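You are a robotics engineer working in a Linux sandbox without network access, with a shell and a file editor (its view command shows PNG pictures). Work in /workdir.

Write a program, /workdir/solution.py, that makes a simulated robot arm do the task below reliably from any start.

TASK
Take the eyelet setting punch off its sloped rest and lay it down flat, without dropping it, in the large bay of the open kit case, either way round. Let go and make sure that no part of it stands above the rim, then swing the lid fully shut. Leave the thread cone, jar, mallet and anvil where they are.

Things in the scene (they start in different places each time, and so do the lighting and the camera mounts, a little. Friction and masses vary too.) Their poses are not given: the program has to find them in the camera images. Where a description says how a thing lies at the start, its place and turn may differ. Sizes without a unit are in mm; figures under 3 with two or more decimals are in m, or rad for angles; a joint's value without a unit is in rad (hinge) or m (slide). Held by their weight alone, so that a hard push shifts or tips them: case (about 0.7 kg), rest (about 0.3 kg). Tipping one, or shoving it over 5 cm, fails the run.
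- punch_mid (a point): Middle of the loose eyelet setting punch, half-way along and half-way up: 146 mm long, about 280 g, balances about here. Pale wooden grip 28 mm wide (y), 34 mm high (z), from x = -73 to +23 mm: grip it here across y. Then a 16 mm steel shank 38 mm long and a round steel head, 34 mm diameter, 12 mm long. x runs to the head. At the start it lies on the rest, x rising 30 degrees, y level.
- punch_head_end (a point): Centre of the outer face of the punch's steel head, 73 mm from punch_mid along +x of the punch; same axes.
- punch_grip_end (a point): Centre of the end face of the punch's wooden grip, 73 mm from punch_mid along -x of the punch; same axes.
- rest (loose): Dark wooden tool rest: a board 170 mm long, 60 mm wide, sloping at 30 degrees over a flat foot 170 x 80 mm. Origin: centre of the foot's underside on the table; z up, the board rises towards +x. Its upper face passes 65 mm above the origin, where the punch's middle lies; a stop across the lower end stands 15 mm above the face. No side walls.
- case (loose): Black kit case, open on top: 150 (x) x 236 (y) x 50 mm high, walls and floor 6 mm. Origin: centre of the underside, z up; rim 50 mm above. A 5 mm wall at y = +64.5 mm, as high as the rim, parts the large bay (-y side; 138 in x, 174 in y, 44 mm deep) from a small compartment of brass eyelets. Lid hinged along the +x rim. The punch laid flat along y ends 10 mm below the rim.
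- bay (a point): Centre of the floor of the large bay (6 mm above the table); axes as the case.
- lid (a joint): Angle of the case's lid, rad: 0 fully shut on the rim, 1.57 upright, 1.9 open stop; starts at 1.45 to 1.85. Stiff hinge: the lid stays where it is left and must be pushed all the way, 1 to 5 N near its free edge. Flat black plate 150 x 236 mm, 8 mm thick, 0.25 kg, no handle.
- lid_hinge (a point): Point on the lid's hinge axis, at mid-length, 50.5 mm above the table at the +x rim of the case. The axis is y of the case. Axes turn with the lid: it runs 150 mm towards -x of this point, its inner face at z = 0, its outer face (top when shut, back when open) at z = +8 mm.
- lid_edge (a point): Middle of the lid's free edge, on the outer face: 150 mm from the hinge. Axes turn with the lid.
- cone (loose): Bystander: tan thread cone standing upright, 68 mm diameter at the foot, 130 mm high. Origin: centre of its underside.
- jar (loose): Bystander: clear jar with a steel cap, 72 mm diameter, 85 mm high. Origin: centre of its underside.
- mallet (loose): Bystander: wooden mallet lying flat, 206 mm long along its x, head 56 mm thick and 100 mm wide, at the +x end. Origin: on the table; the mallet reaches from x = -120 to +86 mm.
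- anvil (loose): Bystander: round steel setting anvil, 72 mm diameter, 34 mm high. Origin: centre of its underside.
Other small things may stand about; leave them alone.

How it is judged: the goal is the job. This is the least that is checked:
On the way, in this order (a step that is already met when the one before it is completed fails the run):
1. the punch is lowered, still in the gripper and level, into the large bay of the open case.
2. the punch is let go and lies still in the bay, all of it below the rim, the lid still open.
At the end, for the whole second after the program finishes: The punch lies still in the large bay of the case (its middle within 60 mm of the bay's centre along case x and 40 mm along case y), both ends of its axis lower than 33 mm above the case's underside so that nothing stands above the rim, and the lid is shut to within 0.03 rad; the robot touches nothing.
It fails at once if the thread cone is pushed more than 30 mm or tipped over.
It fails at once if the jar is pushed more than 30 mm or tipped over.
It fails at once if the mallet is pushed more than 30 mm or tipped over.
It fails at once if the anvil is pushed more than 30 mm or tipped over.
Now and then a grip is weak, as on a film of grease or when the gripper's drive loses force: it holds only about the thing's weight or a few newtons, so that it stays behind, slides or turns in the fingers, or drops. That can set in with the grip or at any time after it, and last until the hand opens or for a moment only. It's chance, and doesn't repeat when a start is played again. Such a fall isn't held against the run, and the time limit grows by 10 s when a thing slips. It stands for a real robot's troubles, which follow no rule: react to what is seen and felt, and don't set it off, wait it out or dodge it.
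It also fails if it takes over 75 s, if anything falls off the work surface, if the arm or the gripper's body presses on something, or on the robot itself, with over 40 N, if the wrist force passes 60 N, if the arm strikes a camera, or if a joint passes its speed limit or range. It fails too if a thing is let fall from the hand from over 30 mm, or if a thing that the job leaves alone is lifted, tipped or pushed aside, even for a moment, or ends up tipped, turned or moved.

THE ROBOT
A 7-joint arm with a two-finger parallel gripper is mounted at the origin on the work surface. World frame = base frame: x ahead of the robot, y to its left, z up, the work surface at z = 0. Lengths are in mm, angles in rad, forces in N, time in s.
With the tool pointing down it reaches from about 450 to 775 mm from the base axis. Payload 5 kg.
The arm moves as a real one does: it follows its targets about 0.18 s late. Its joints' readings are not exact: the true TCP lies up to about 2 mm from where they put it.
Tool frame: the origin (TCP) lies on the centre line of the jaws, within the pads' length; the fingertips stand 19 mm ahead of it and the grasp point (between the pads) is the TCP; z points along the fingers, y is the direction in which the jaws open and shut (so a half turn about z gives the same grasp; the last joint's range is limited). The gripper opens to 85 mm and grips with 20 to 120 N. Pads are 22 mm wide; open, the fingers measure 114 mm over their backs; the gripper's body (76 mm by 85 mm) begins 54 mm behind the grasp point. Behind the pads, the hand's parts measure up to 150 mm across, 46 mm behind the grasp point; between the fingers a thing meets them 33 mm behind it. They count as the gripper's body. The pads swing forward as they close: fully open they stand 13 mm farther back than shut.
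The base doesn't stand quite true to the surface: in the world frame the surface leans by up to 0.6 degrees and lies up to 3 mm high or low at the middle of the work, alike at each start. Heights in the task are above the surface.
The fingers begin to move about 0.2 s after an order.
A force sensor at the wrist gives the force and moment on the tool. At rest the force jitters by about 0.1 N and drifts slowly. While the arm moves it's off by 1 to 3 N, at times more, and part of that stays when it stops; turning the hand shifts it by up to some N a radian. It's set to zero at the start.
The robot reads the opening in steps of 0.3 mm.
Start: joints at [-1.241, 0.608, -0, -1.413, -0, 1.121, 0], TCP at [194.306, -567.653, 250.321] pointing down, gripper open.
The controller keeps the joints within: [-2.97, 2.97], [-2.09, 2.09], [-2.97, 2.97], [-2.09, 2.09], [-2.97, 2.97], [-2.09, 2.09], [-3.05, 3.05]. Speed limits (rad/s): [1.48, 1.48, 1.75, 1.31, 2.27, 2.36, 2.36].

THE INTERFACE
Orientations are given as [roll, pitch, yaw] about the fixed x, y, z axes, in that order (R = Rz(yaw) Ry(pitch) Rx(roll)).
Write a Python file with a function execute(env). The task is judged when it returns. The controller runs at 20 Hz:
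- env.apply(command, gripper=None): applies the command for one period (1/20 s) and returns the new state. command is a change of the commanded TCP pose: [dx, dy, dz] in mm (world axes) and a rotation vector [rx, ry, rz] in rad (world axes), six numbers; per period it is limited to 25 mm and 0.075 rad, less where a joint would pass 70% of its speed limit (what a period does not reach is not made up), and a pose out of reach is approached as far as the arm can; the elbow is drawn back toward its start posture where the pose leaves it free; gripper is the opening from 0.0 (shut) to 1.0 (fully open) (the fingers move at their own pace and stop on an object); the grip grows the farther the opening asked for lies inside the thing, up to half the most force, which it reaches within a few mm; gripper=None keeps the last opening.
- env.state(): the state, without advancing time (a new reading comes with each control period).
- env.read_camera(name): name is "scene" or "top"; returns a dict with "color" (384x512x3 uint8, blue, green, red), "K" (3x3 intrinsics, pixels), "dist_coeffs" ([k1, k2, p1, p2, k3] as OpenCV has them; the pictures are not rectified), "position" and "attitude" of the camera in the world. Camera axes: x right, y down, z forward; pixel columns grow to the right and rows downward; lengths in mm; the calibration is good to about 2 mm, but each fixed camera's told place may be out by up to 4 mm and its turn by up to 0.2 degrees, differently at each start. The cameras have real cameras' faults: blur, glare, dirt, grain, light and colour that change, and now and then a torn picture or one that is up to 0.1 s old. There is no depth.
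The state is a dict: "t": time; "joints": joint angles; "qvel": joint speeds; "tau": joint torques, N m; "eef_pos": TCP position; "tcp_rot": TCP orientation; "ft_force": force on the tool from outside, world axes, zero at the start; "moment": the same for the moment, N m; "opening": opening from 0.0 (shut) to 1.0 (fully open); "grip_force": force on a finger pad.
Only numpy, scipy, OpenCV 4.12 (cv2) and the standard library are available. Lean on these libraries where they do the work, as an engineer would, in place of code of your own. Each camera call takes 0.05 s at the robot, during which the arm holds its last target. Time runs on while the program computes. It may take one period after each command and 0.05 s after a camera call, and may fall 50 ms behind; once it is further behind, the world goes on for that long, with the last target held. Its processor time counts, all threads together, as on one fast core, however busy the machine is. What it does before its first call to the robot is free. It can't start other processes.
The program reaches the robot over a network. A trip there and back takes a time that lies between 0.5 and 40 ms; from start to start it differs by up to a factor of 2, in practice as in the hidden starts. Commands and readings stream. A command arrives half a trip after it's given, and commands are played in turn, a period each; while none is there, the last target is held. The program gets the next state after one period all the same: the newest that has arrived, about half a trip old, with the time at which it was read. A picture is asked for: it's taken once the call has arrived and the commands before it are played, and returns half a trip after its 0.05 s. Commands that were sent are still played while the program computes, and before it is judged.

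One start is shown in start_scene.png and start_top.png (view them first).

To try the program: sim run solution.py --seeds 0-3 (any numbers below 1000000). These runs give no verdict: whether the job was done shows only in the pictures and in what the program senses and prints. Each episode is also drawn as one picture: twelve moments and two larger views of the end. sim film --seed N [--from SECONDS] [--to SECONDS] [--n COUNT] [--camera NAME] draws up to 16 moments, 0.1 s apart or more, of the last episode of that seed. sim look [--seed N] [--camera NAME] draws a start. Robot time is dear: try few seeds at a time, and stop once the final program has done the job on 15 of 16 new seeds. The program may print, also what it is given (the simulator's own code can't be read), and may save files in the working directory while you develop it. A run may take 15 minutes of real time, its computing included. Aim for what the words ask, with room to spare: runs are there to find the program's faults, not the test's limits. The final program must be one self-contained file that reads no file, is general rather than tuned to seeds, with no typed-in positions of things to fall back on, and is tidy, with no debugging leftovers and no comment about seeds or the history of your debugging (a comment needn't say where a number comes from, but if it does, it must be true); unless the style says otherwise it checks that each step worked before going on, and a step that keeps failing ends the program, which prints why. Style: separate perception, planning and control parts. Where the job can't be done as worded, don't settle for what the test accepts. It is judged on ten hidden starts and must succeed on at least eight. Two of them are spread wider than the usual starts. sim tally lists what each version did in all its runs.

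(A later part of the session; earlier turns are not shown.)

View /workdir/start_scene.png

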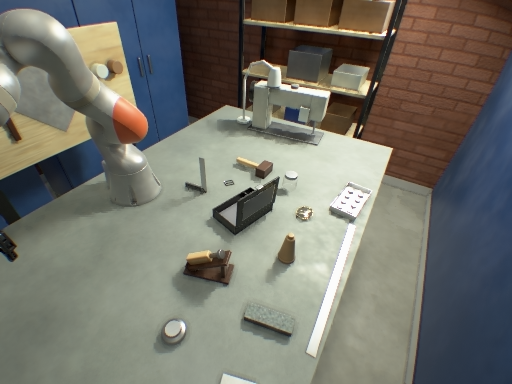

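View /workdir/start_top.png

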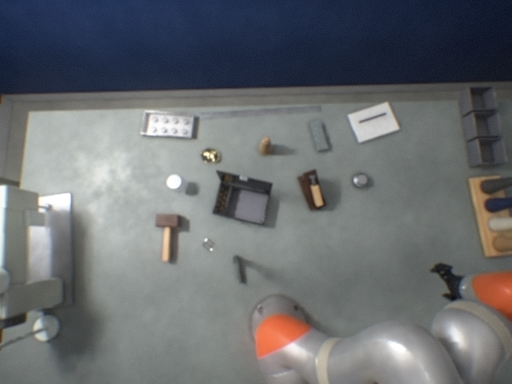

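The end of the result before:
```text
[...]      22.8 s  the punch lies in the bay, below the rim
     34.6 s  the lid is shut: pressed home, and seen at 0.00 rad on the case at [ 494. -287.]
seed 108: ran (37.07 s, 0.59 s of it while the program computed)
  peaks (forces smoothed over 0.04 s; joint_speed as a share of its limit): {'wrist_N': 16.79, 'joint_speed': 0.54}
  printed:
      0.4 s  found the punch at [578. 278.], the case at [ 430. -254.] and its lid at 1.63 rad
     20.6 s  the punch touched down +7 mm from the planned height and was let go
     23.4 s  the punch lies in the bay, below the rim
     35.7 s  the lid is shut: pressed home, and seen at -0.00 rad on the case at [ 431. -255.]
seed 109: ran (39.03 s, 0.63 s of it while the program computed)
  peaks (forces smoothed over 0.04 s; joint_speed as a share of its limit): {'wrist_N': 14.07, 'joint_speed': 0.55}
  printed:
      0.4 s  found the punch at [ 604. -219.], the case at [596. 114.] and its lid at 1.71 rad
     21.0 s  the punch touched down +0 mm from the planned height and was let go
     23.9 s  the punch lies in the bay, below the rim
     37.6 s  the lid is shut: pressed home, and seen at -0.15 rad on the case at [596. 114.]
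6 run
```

```bash
cd /workdir; sim film --seed 106 --from 26 --to 28.5 --n 12; sim film --seed 106 --from 28.2 --to 28.5 --n 2; sim film --seed 106 --from 28.4 --to 28.5 --n 1 --camera top; ls -t pics | head -4
```

View /workdir/pics/film_38_106.png

```text
picture: /workdir/pics/part_1_106.png
picture: /workdir/pics/part_2_106.png
picture: /workdir/pics/part_3_106.png
part_3_106.png
part_2_106.png
part_1_106.png
film_38_109.png
```

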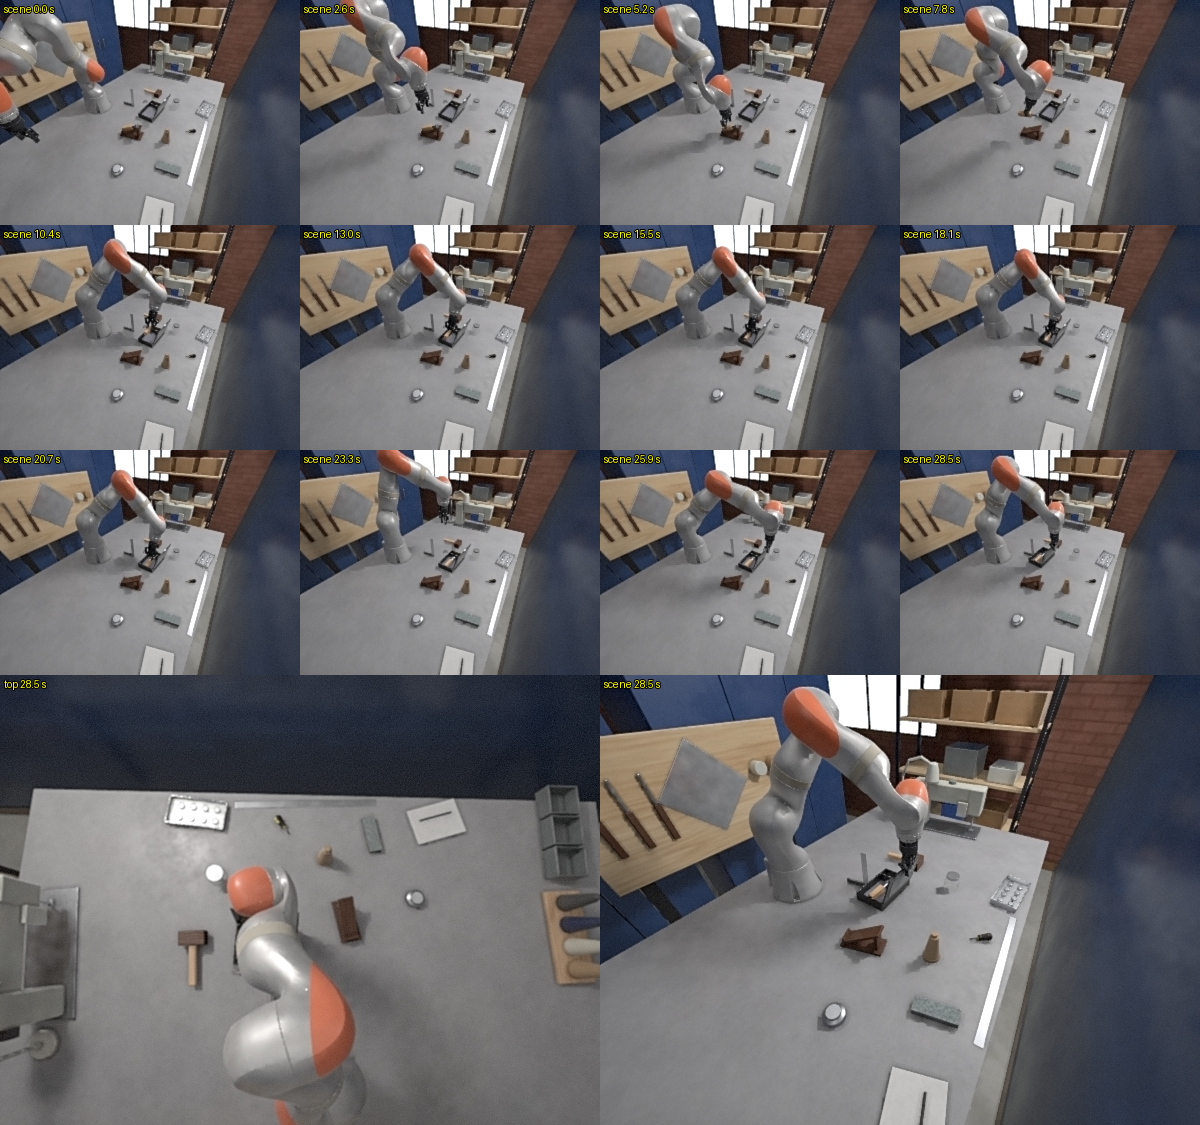

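View /workdir/pics/part_1_106.png

```bash
cd /workdir; cat > lidf.py <<'E'
import pickle,sys,numpy as np
np.set_printoptions(precision=1,suppress=True,linewidth=200)
for f in sys.argv[1:]:
    st,sh=pickle.load(open(f,'rb'))
    S=[s for c,g,s in st]; i0=max(i for i,s in enumerate(S) if s['opening']>0.05)
    S=S[i0:]; j=next(i for i,s in enumerate(S) if s['eef_pos'][2]<206); S=S[j:j+100]
    u=S[10]['eef_pos']-S[50]['eef_pos']; u[2]=0; u/=np.linalg.norm(u); b=np.median([s['ft_force'] for s in S[5:13]],0)
    print(f)
    for k in range(0,96,4):
        F=np.mean([s['ft_force'] for s in S[k:k+4]],0)-b; s=S[k+2]
        print('%.2f x %.1f z %.1f  Fx %.1f Fz %.1f grip %.1f'%(s['t'],(s['eef_pos']-S[0]['eef_pos'])@u,s['eef_pos'][2],F@u,F[2],s['grip_force']))
E
python3 lidf.py data/r_3447_856.pkl data/r_3466_1054.pkl
```

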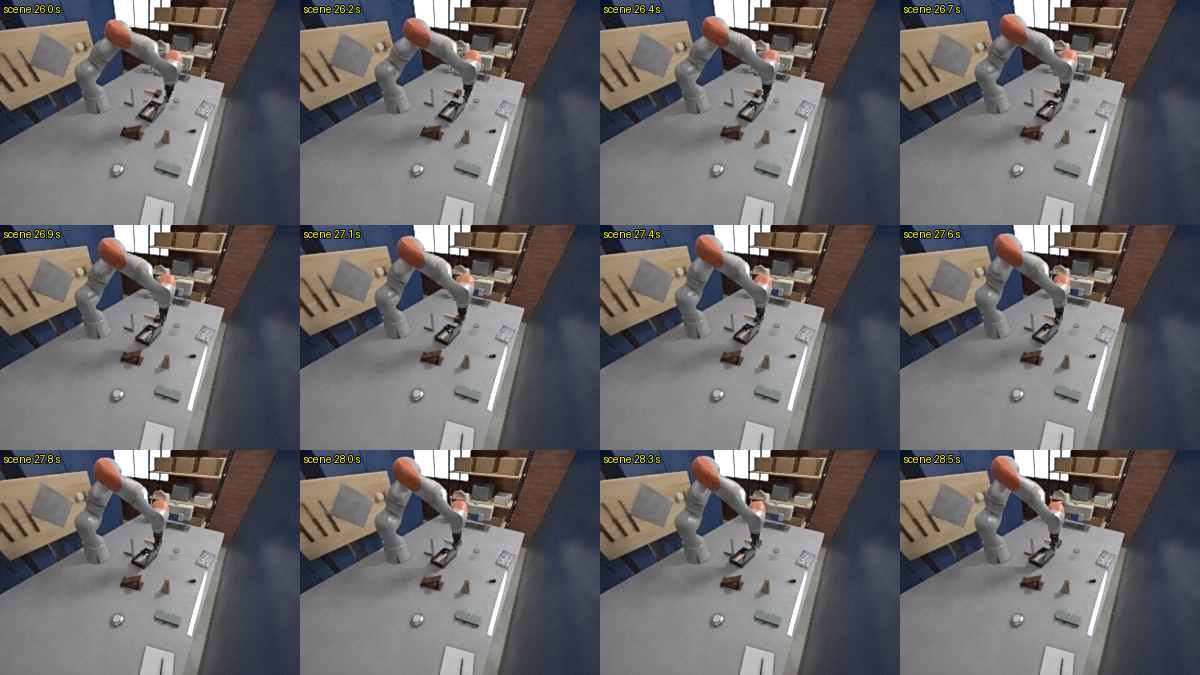

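```text
data/r_3447_856.pkl
30.29 x -0.3 z 201.3  Fx -0.1 Fz -0.5 grip 0.0
30.49 x -4.8 z 200.0  Fx 0.3 Fz -0.1 grip 0.0
30.69 x -14.4 z 199.9  Fx -0.7 Fz -0.1 grip 0.0
30.89 x -24.8 z 200.8  Fx 2.6 Fz 3.3 grip 1.6
31.09 x -35.7 z 201.3  Fx 2.4 Fz 3.1 grip 1.3
31.29 x -46.7 z 201.2  Fx 1.9 Fz 2.4 grip 1.2
31.49 x -57.6 z 200.2  Fx 1.8 Fz 3.0 grip 1.2
31.69 x -68.4 z 198.2  Fx 1.3 Fz 2.9 grip 1.2
31.89 x -78.9 z 195.3  Fx 1.5 Fz 2.6 grip 1.1
32.09 x -89.2 z 191.6  Fx 0.9 Fz 2.9 grip 1.1
32.29 x -99.3 z 187.2  Fx 0.9 Fz 2.3 grip 1.0
32.49 x -109.3 z 182.6  Fx 0.3 Fz 3.2 grip 1.0
32.69 x -118.9 z 177.4  Fx 0.2 Fz 3.3 grip 0.9
32.89 x -128.0 z 171.3  Fx -0.0 Fz 2.7 grip 0.9
33.09 x -136.6 z 164.4  Fx -0.1 Fz 2.2 grip 0.8
33.29 x -144.5 z 156.8  Fx 0.0 Fz 2.5 grip 0.8
33.49 x -151.7 z 148.5  Fx -1.0 Fz 2.6 grip 0.7
33.69 x -158.1 z 139.6  Fx -0.5 Fz 2.0 grip 0.7
33.89 x -163.7 z 130.2  Fx -0.3 Fz 2.5 grip 0.7
34.09 x -168.4 z 120.3  Fx -0.8 Fz 2.2 grip 0.6
34.29 x -172.1 z 110.0  Fx -1.2 Fz 1.4 grip 0.6
34.49 x -174.9 z 99.5  Fx -1.8 Fz 1.5 grip 0.6
34.69 x -176.7 z 90.4  Fx -1.5 Fz 1.3 grip 0.5
34.89 x -177.2 z 87.1  Fx -1.1 Fz 0.8 grip 0.5
data/r_3466_1054.pkl
33.36 x -0.8 z 204.5  Fx -0.1 Fz -0.2 grip 0.0
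33.56 x -7.2 z 203.8  Fx -0.4 Fz -0.1 grip 0.0
33.76 x -17.4 z 203.6  Fx 0.5 Fz 0.3 grip 0.0
33.96 x -27.8 z 202.3  Fx 1.7 Fz 2.1 grip 1.1
34.16 x -38.4 z 199.9  Fx 1.2 Fz 2.3 grip 1.1
34.36 x -48.8 z 196.5  Fx 0.8 Fz 2.6 grip 1.1
34.56 x -58.9 z 192.2  Fx 1.3 Fz 2.6 grip 1.0
34.76 x -68.5 z 187.0  Fx 0.4 Fz 2.3 grip 1.0
34.96 x -77.6 z 181.0  Fx 0.2 Fz 2.6 grip 1.0
35.16 x -86.7 z 174.9  Fx 0.2 Fz 2.4 grip 0.9
35.36 x -95.5 z 168.4  Fx 0.3 Fz 2.1 grip 0.9
35.56 x -103.8 z 161.2  Fx 0.1 Fz 2.7 grip 0.8
35.76 x -111.3 z 153.3  Fx -0.3 Fz 2.5 grip 0.8
35.96 x -118.1 z 144.8  Fx -0.9 Fz 2.4 grip 0.7
36.16 x -124.1 z 135.7  Fx -1.0 Fz 1.3 grip 0.7
36.36 x -129.3 z 126.1  Fx -0.9 Fz 1.8 grip 0.7
36.56 x -133.6 z 116.1  Fx -1.4 Fz 1.6 grip 0.6
36.76 x -137.0 z 105.7  Fx -1.6 Fz 1.5 grip 0.6
36.96 x -139.4 z 95.2  Fx -1.8 Fz 1.7 grip 0.7
37.16 x -140.7 z 87.6  Fx -1.5 Fz 0.7 grip 0.6
37.36 x -141.0 z 85.6  Fx -1.2 Fz 0.8 grip 0.5
37.56 x -141.1 z 85.2  Fx -1.1 Fz 0.9 grip 0.5
37.76 x -141.1 z 84.6  Fx -1.2 Fz 0.8 grip 0.6
37.96 x -141.2 z 83.9  Fx -1.3 Fz 0.9 grip 0.6
```

```bash
cd /workdir; cat > lidlog.py <<'E'

_shut=Job.shut_lid
def shut(self):
    arm=self.arm; step=arm.step; inv=np.linalg.inv(upright(self.case)); buf=[]
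    def logged(p):
        step(p); T=inv@arm.pose
        if T[2,3]<215 and abs(T[1,3])<30:
            buf.append(np.r_[T[0,3],T[2,3],(inv[:3,:3]@arm.force)[[0,2]],arm.state['grip_force']])
            if len(buf)%3==0 and len(buf)<70: DBG('lid',np.mean(buf[-3:],0))
    arm.step=logged; _shut(self)
Job.shut_lid=shut
E
cat dev.py lidlog.py > lid.py; sim run lid.py --seeds 106-107 | grep -v drawn
```

```text
seed 106: stopped at 28.47 s: the arm or the gripper's body pressed on something with over 40 N (gripper body on lid_c0) (28.47 s, 0.62 s of it while the program computed)
  peaks (forces smoothed over 0.04 s; joint_speed as a share of its limit): {'wrist_N': 43.99, 'joint_speed': 0.53}
  printed:
        survey [498.63 188.3   -1.29  -0.02   1.83] 0.88 [ 492.44 -118.44    0.79    0.25    0.48    2.29    0.01] 0.81
      0.4 s  found the punch at [ 484. -118.], the case at [499. 188.] and its lid at 1.83 rad
        grasp 0.94 False 70 25.00
        grip 26.77 58.09 [-2.51 -0.56 11.83]
        place 1.02 1.57
        held [1.56 0.51 5.   0.04] [170.54 261.6 ] [1.71 0.41 0.53 0.12] [168.44 255.71]
        touch 1.11 195.50
     20.2 s  the punch touched down +1 mm from the planned height and was let go
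        case [498.72 188.07  -1.2   -0.03   1.83] 0.87
        confirm [-1.02  0.32  0.95  0.   -0.02] 0.94 215.11 292.47
     23.1 s  the punch lies in the bay, below the rim
        lid [152.22 208.18  -0.05   0.22   0.  ]
        lid [152.03 200.87  -0.26   0.24   0.  ]
        lid [150.31 198.92  -0.24   0.25   0.  ]
        lid [145.12 198.52  -0.4    0.34   0.  ]
        lid [137.71 198.5    0.83   0.62   0.49]
        lid [129.96 199.17   1.72   0.51   1.26]
        lid [121.69 199.86   0.86  -1.68   0.87]
        lid [113.51 200.46   1.36  -1.41   0.87]
        lid [105.3  200.65   1.06  -1.22   0.87]
        lid [ 97.16 200.44   2.2    1.15   1.16]
        lid [ 89.12 199.81   2.42   3.51   1.44]
        lid [ 81.03 198.52   3.3    3.51   1.45]
        lid [ 73.03 196.68   2.79   3.82   1.45]
        lid [ 65.16 194.32   2.24   3.98   1.45]
        lid [ 57.46 191.46   2.73   3.56   1.45]
        lid [ 49.82 188.42   2.86   3.1    1.45]
        lid [ 42.23 185.23   2.09   3.29   1.42]
        lid [ 34.83 181.68   1.91   2.96   1.42]
        lid [ 27.65 177.68   2.63   3.14   1.41]
        lid [ 21.15 173.54   7.51  26.43   1.01]
seed 107: ran (35.61 s, 0.82 s of it while the program computed)
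  peaks (forces smoothed over 0.04 s; joint_speed as a share of its limit): {'wrist_N': 16.82, 'joint_speed': 0.54}
  printed:
        survey [ 493.66 -286.2    -1.81    0.17    1.48] 0.76 [471.59 191.84  -1.14   0.85   2.74  -0.31   0.01] 0.83
      0.4 s  found the punch at [468. 187.], the case at [ 494. -286.] and its lid at 1.48 rad
        grasp 0.96 False 70 20.00
        grip 26.77 57.99 [-1.21  0.09 10.78]
        place 0.99 -1.57
        held [ 0.53 -0.82 -4.24 -0.05] [140.76 265.74] [-0.91 -1.42 -2.12 -0.2 ] [146.01 248.82]
        touch 7.16 -314.29
     19.4 s  the punch touched down +7 mm from the planned height and was let go
        case [ 493.57 -286.29   -1.8     0.17    1.48] 0.76
        confirm [-0.8  -3.79  0.61  0.   -0.01] 0.59 58.63 184.03
     22.4 s  the punch lies in the bay, below the rim
        lid [101.85 211.77   0.78  -0.71   0.  ]
        lid [100.95 208.29   1.21  -0.02   0.  ]
        lid [ 96.93 207.17   0.99   0.33   0.  ]
        lid [ 90.04 206.41   0.94  -0.26   0.  ]
        lid [ 82.21 205.35   1.26  -0.36   0.  ]
        lid [ 74.47 203.67   3.06   2.79   1.13]
        lid [ 66.65 201.3    2.8    2.6    1.1 ]
        lid [ 58.96 198.39   2.39   2.84   1.07]
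        lid [ 51.47 194.99   2.19   2.85   1.04]
        lid [ 44.21 191.12   1.98   2.5    1.01]
        lid [ 37.21 186.78   1.81   2.84   0.98]
        lid [ 30.5  182.01   1.74   2.45   0.95]
        lid [ 23.86 177.14   1.62   2.7    0.91]
        lid [ 17.25 172.23   1.35   2.26   0.87]
        lid [ 10.86 167.03   1.49   2.49   0.84]
        lid [  4.82 161.45   1.48   2.26   0.81]
        lid [ -0.85 155.49   1.19   2.8    0.78]
        lid [ -6.1  149.16   0.68   1.95   0.75]
        lid [-10.91 142.49   0.47   1.66   0.72]
        lid [-15.26 135.52   0.73   2.19   0.69]
        lid [-19.13 128.27   0.41   1.68   0.66]
        lid [-22.49 120.77   0.18   1.54   0.63]
        lid [-25.32 113.07  -0.28   1.89   0.62]
        home [0.69 0.06 4.34]
        case [ 493.86 -286.66   -0.85    0.16    0.  ] 0.86
     34.2 s  the lid is shut: pressed home, and seen at 0.00 rad on the case at [ 494. -287.]
    /workdir/data/r_3571_1005.pkl
2 run
```

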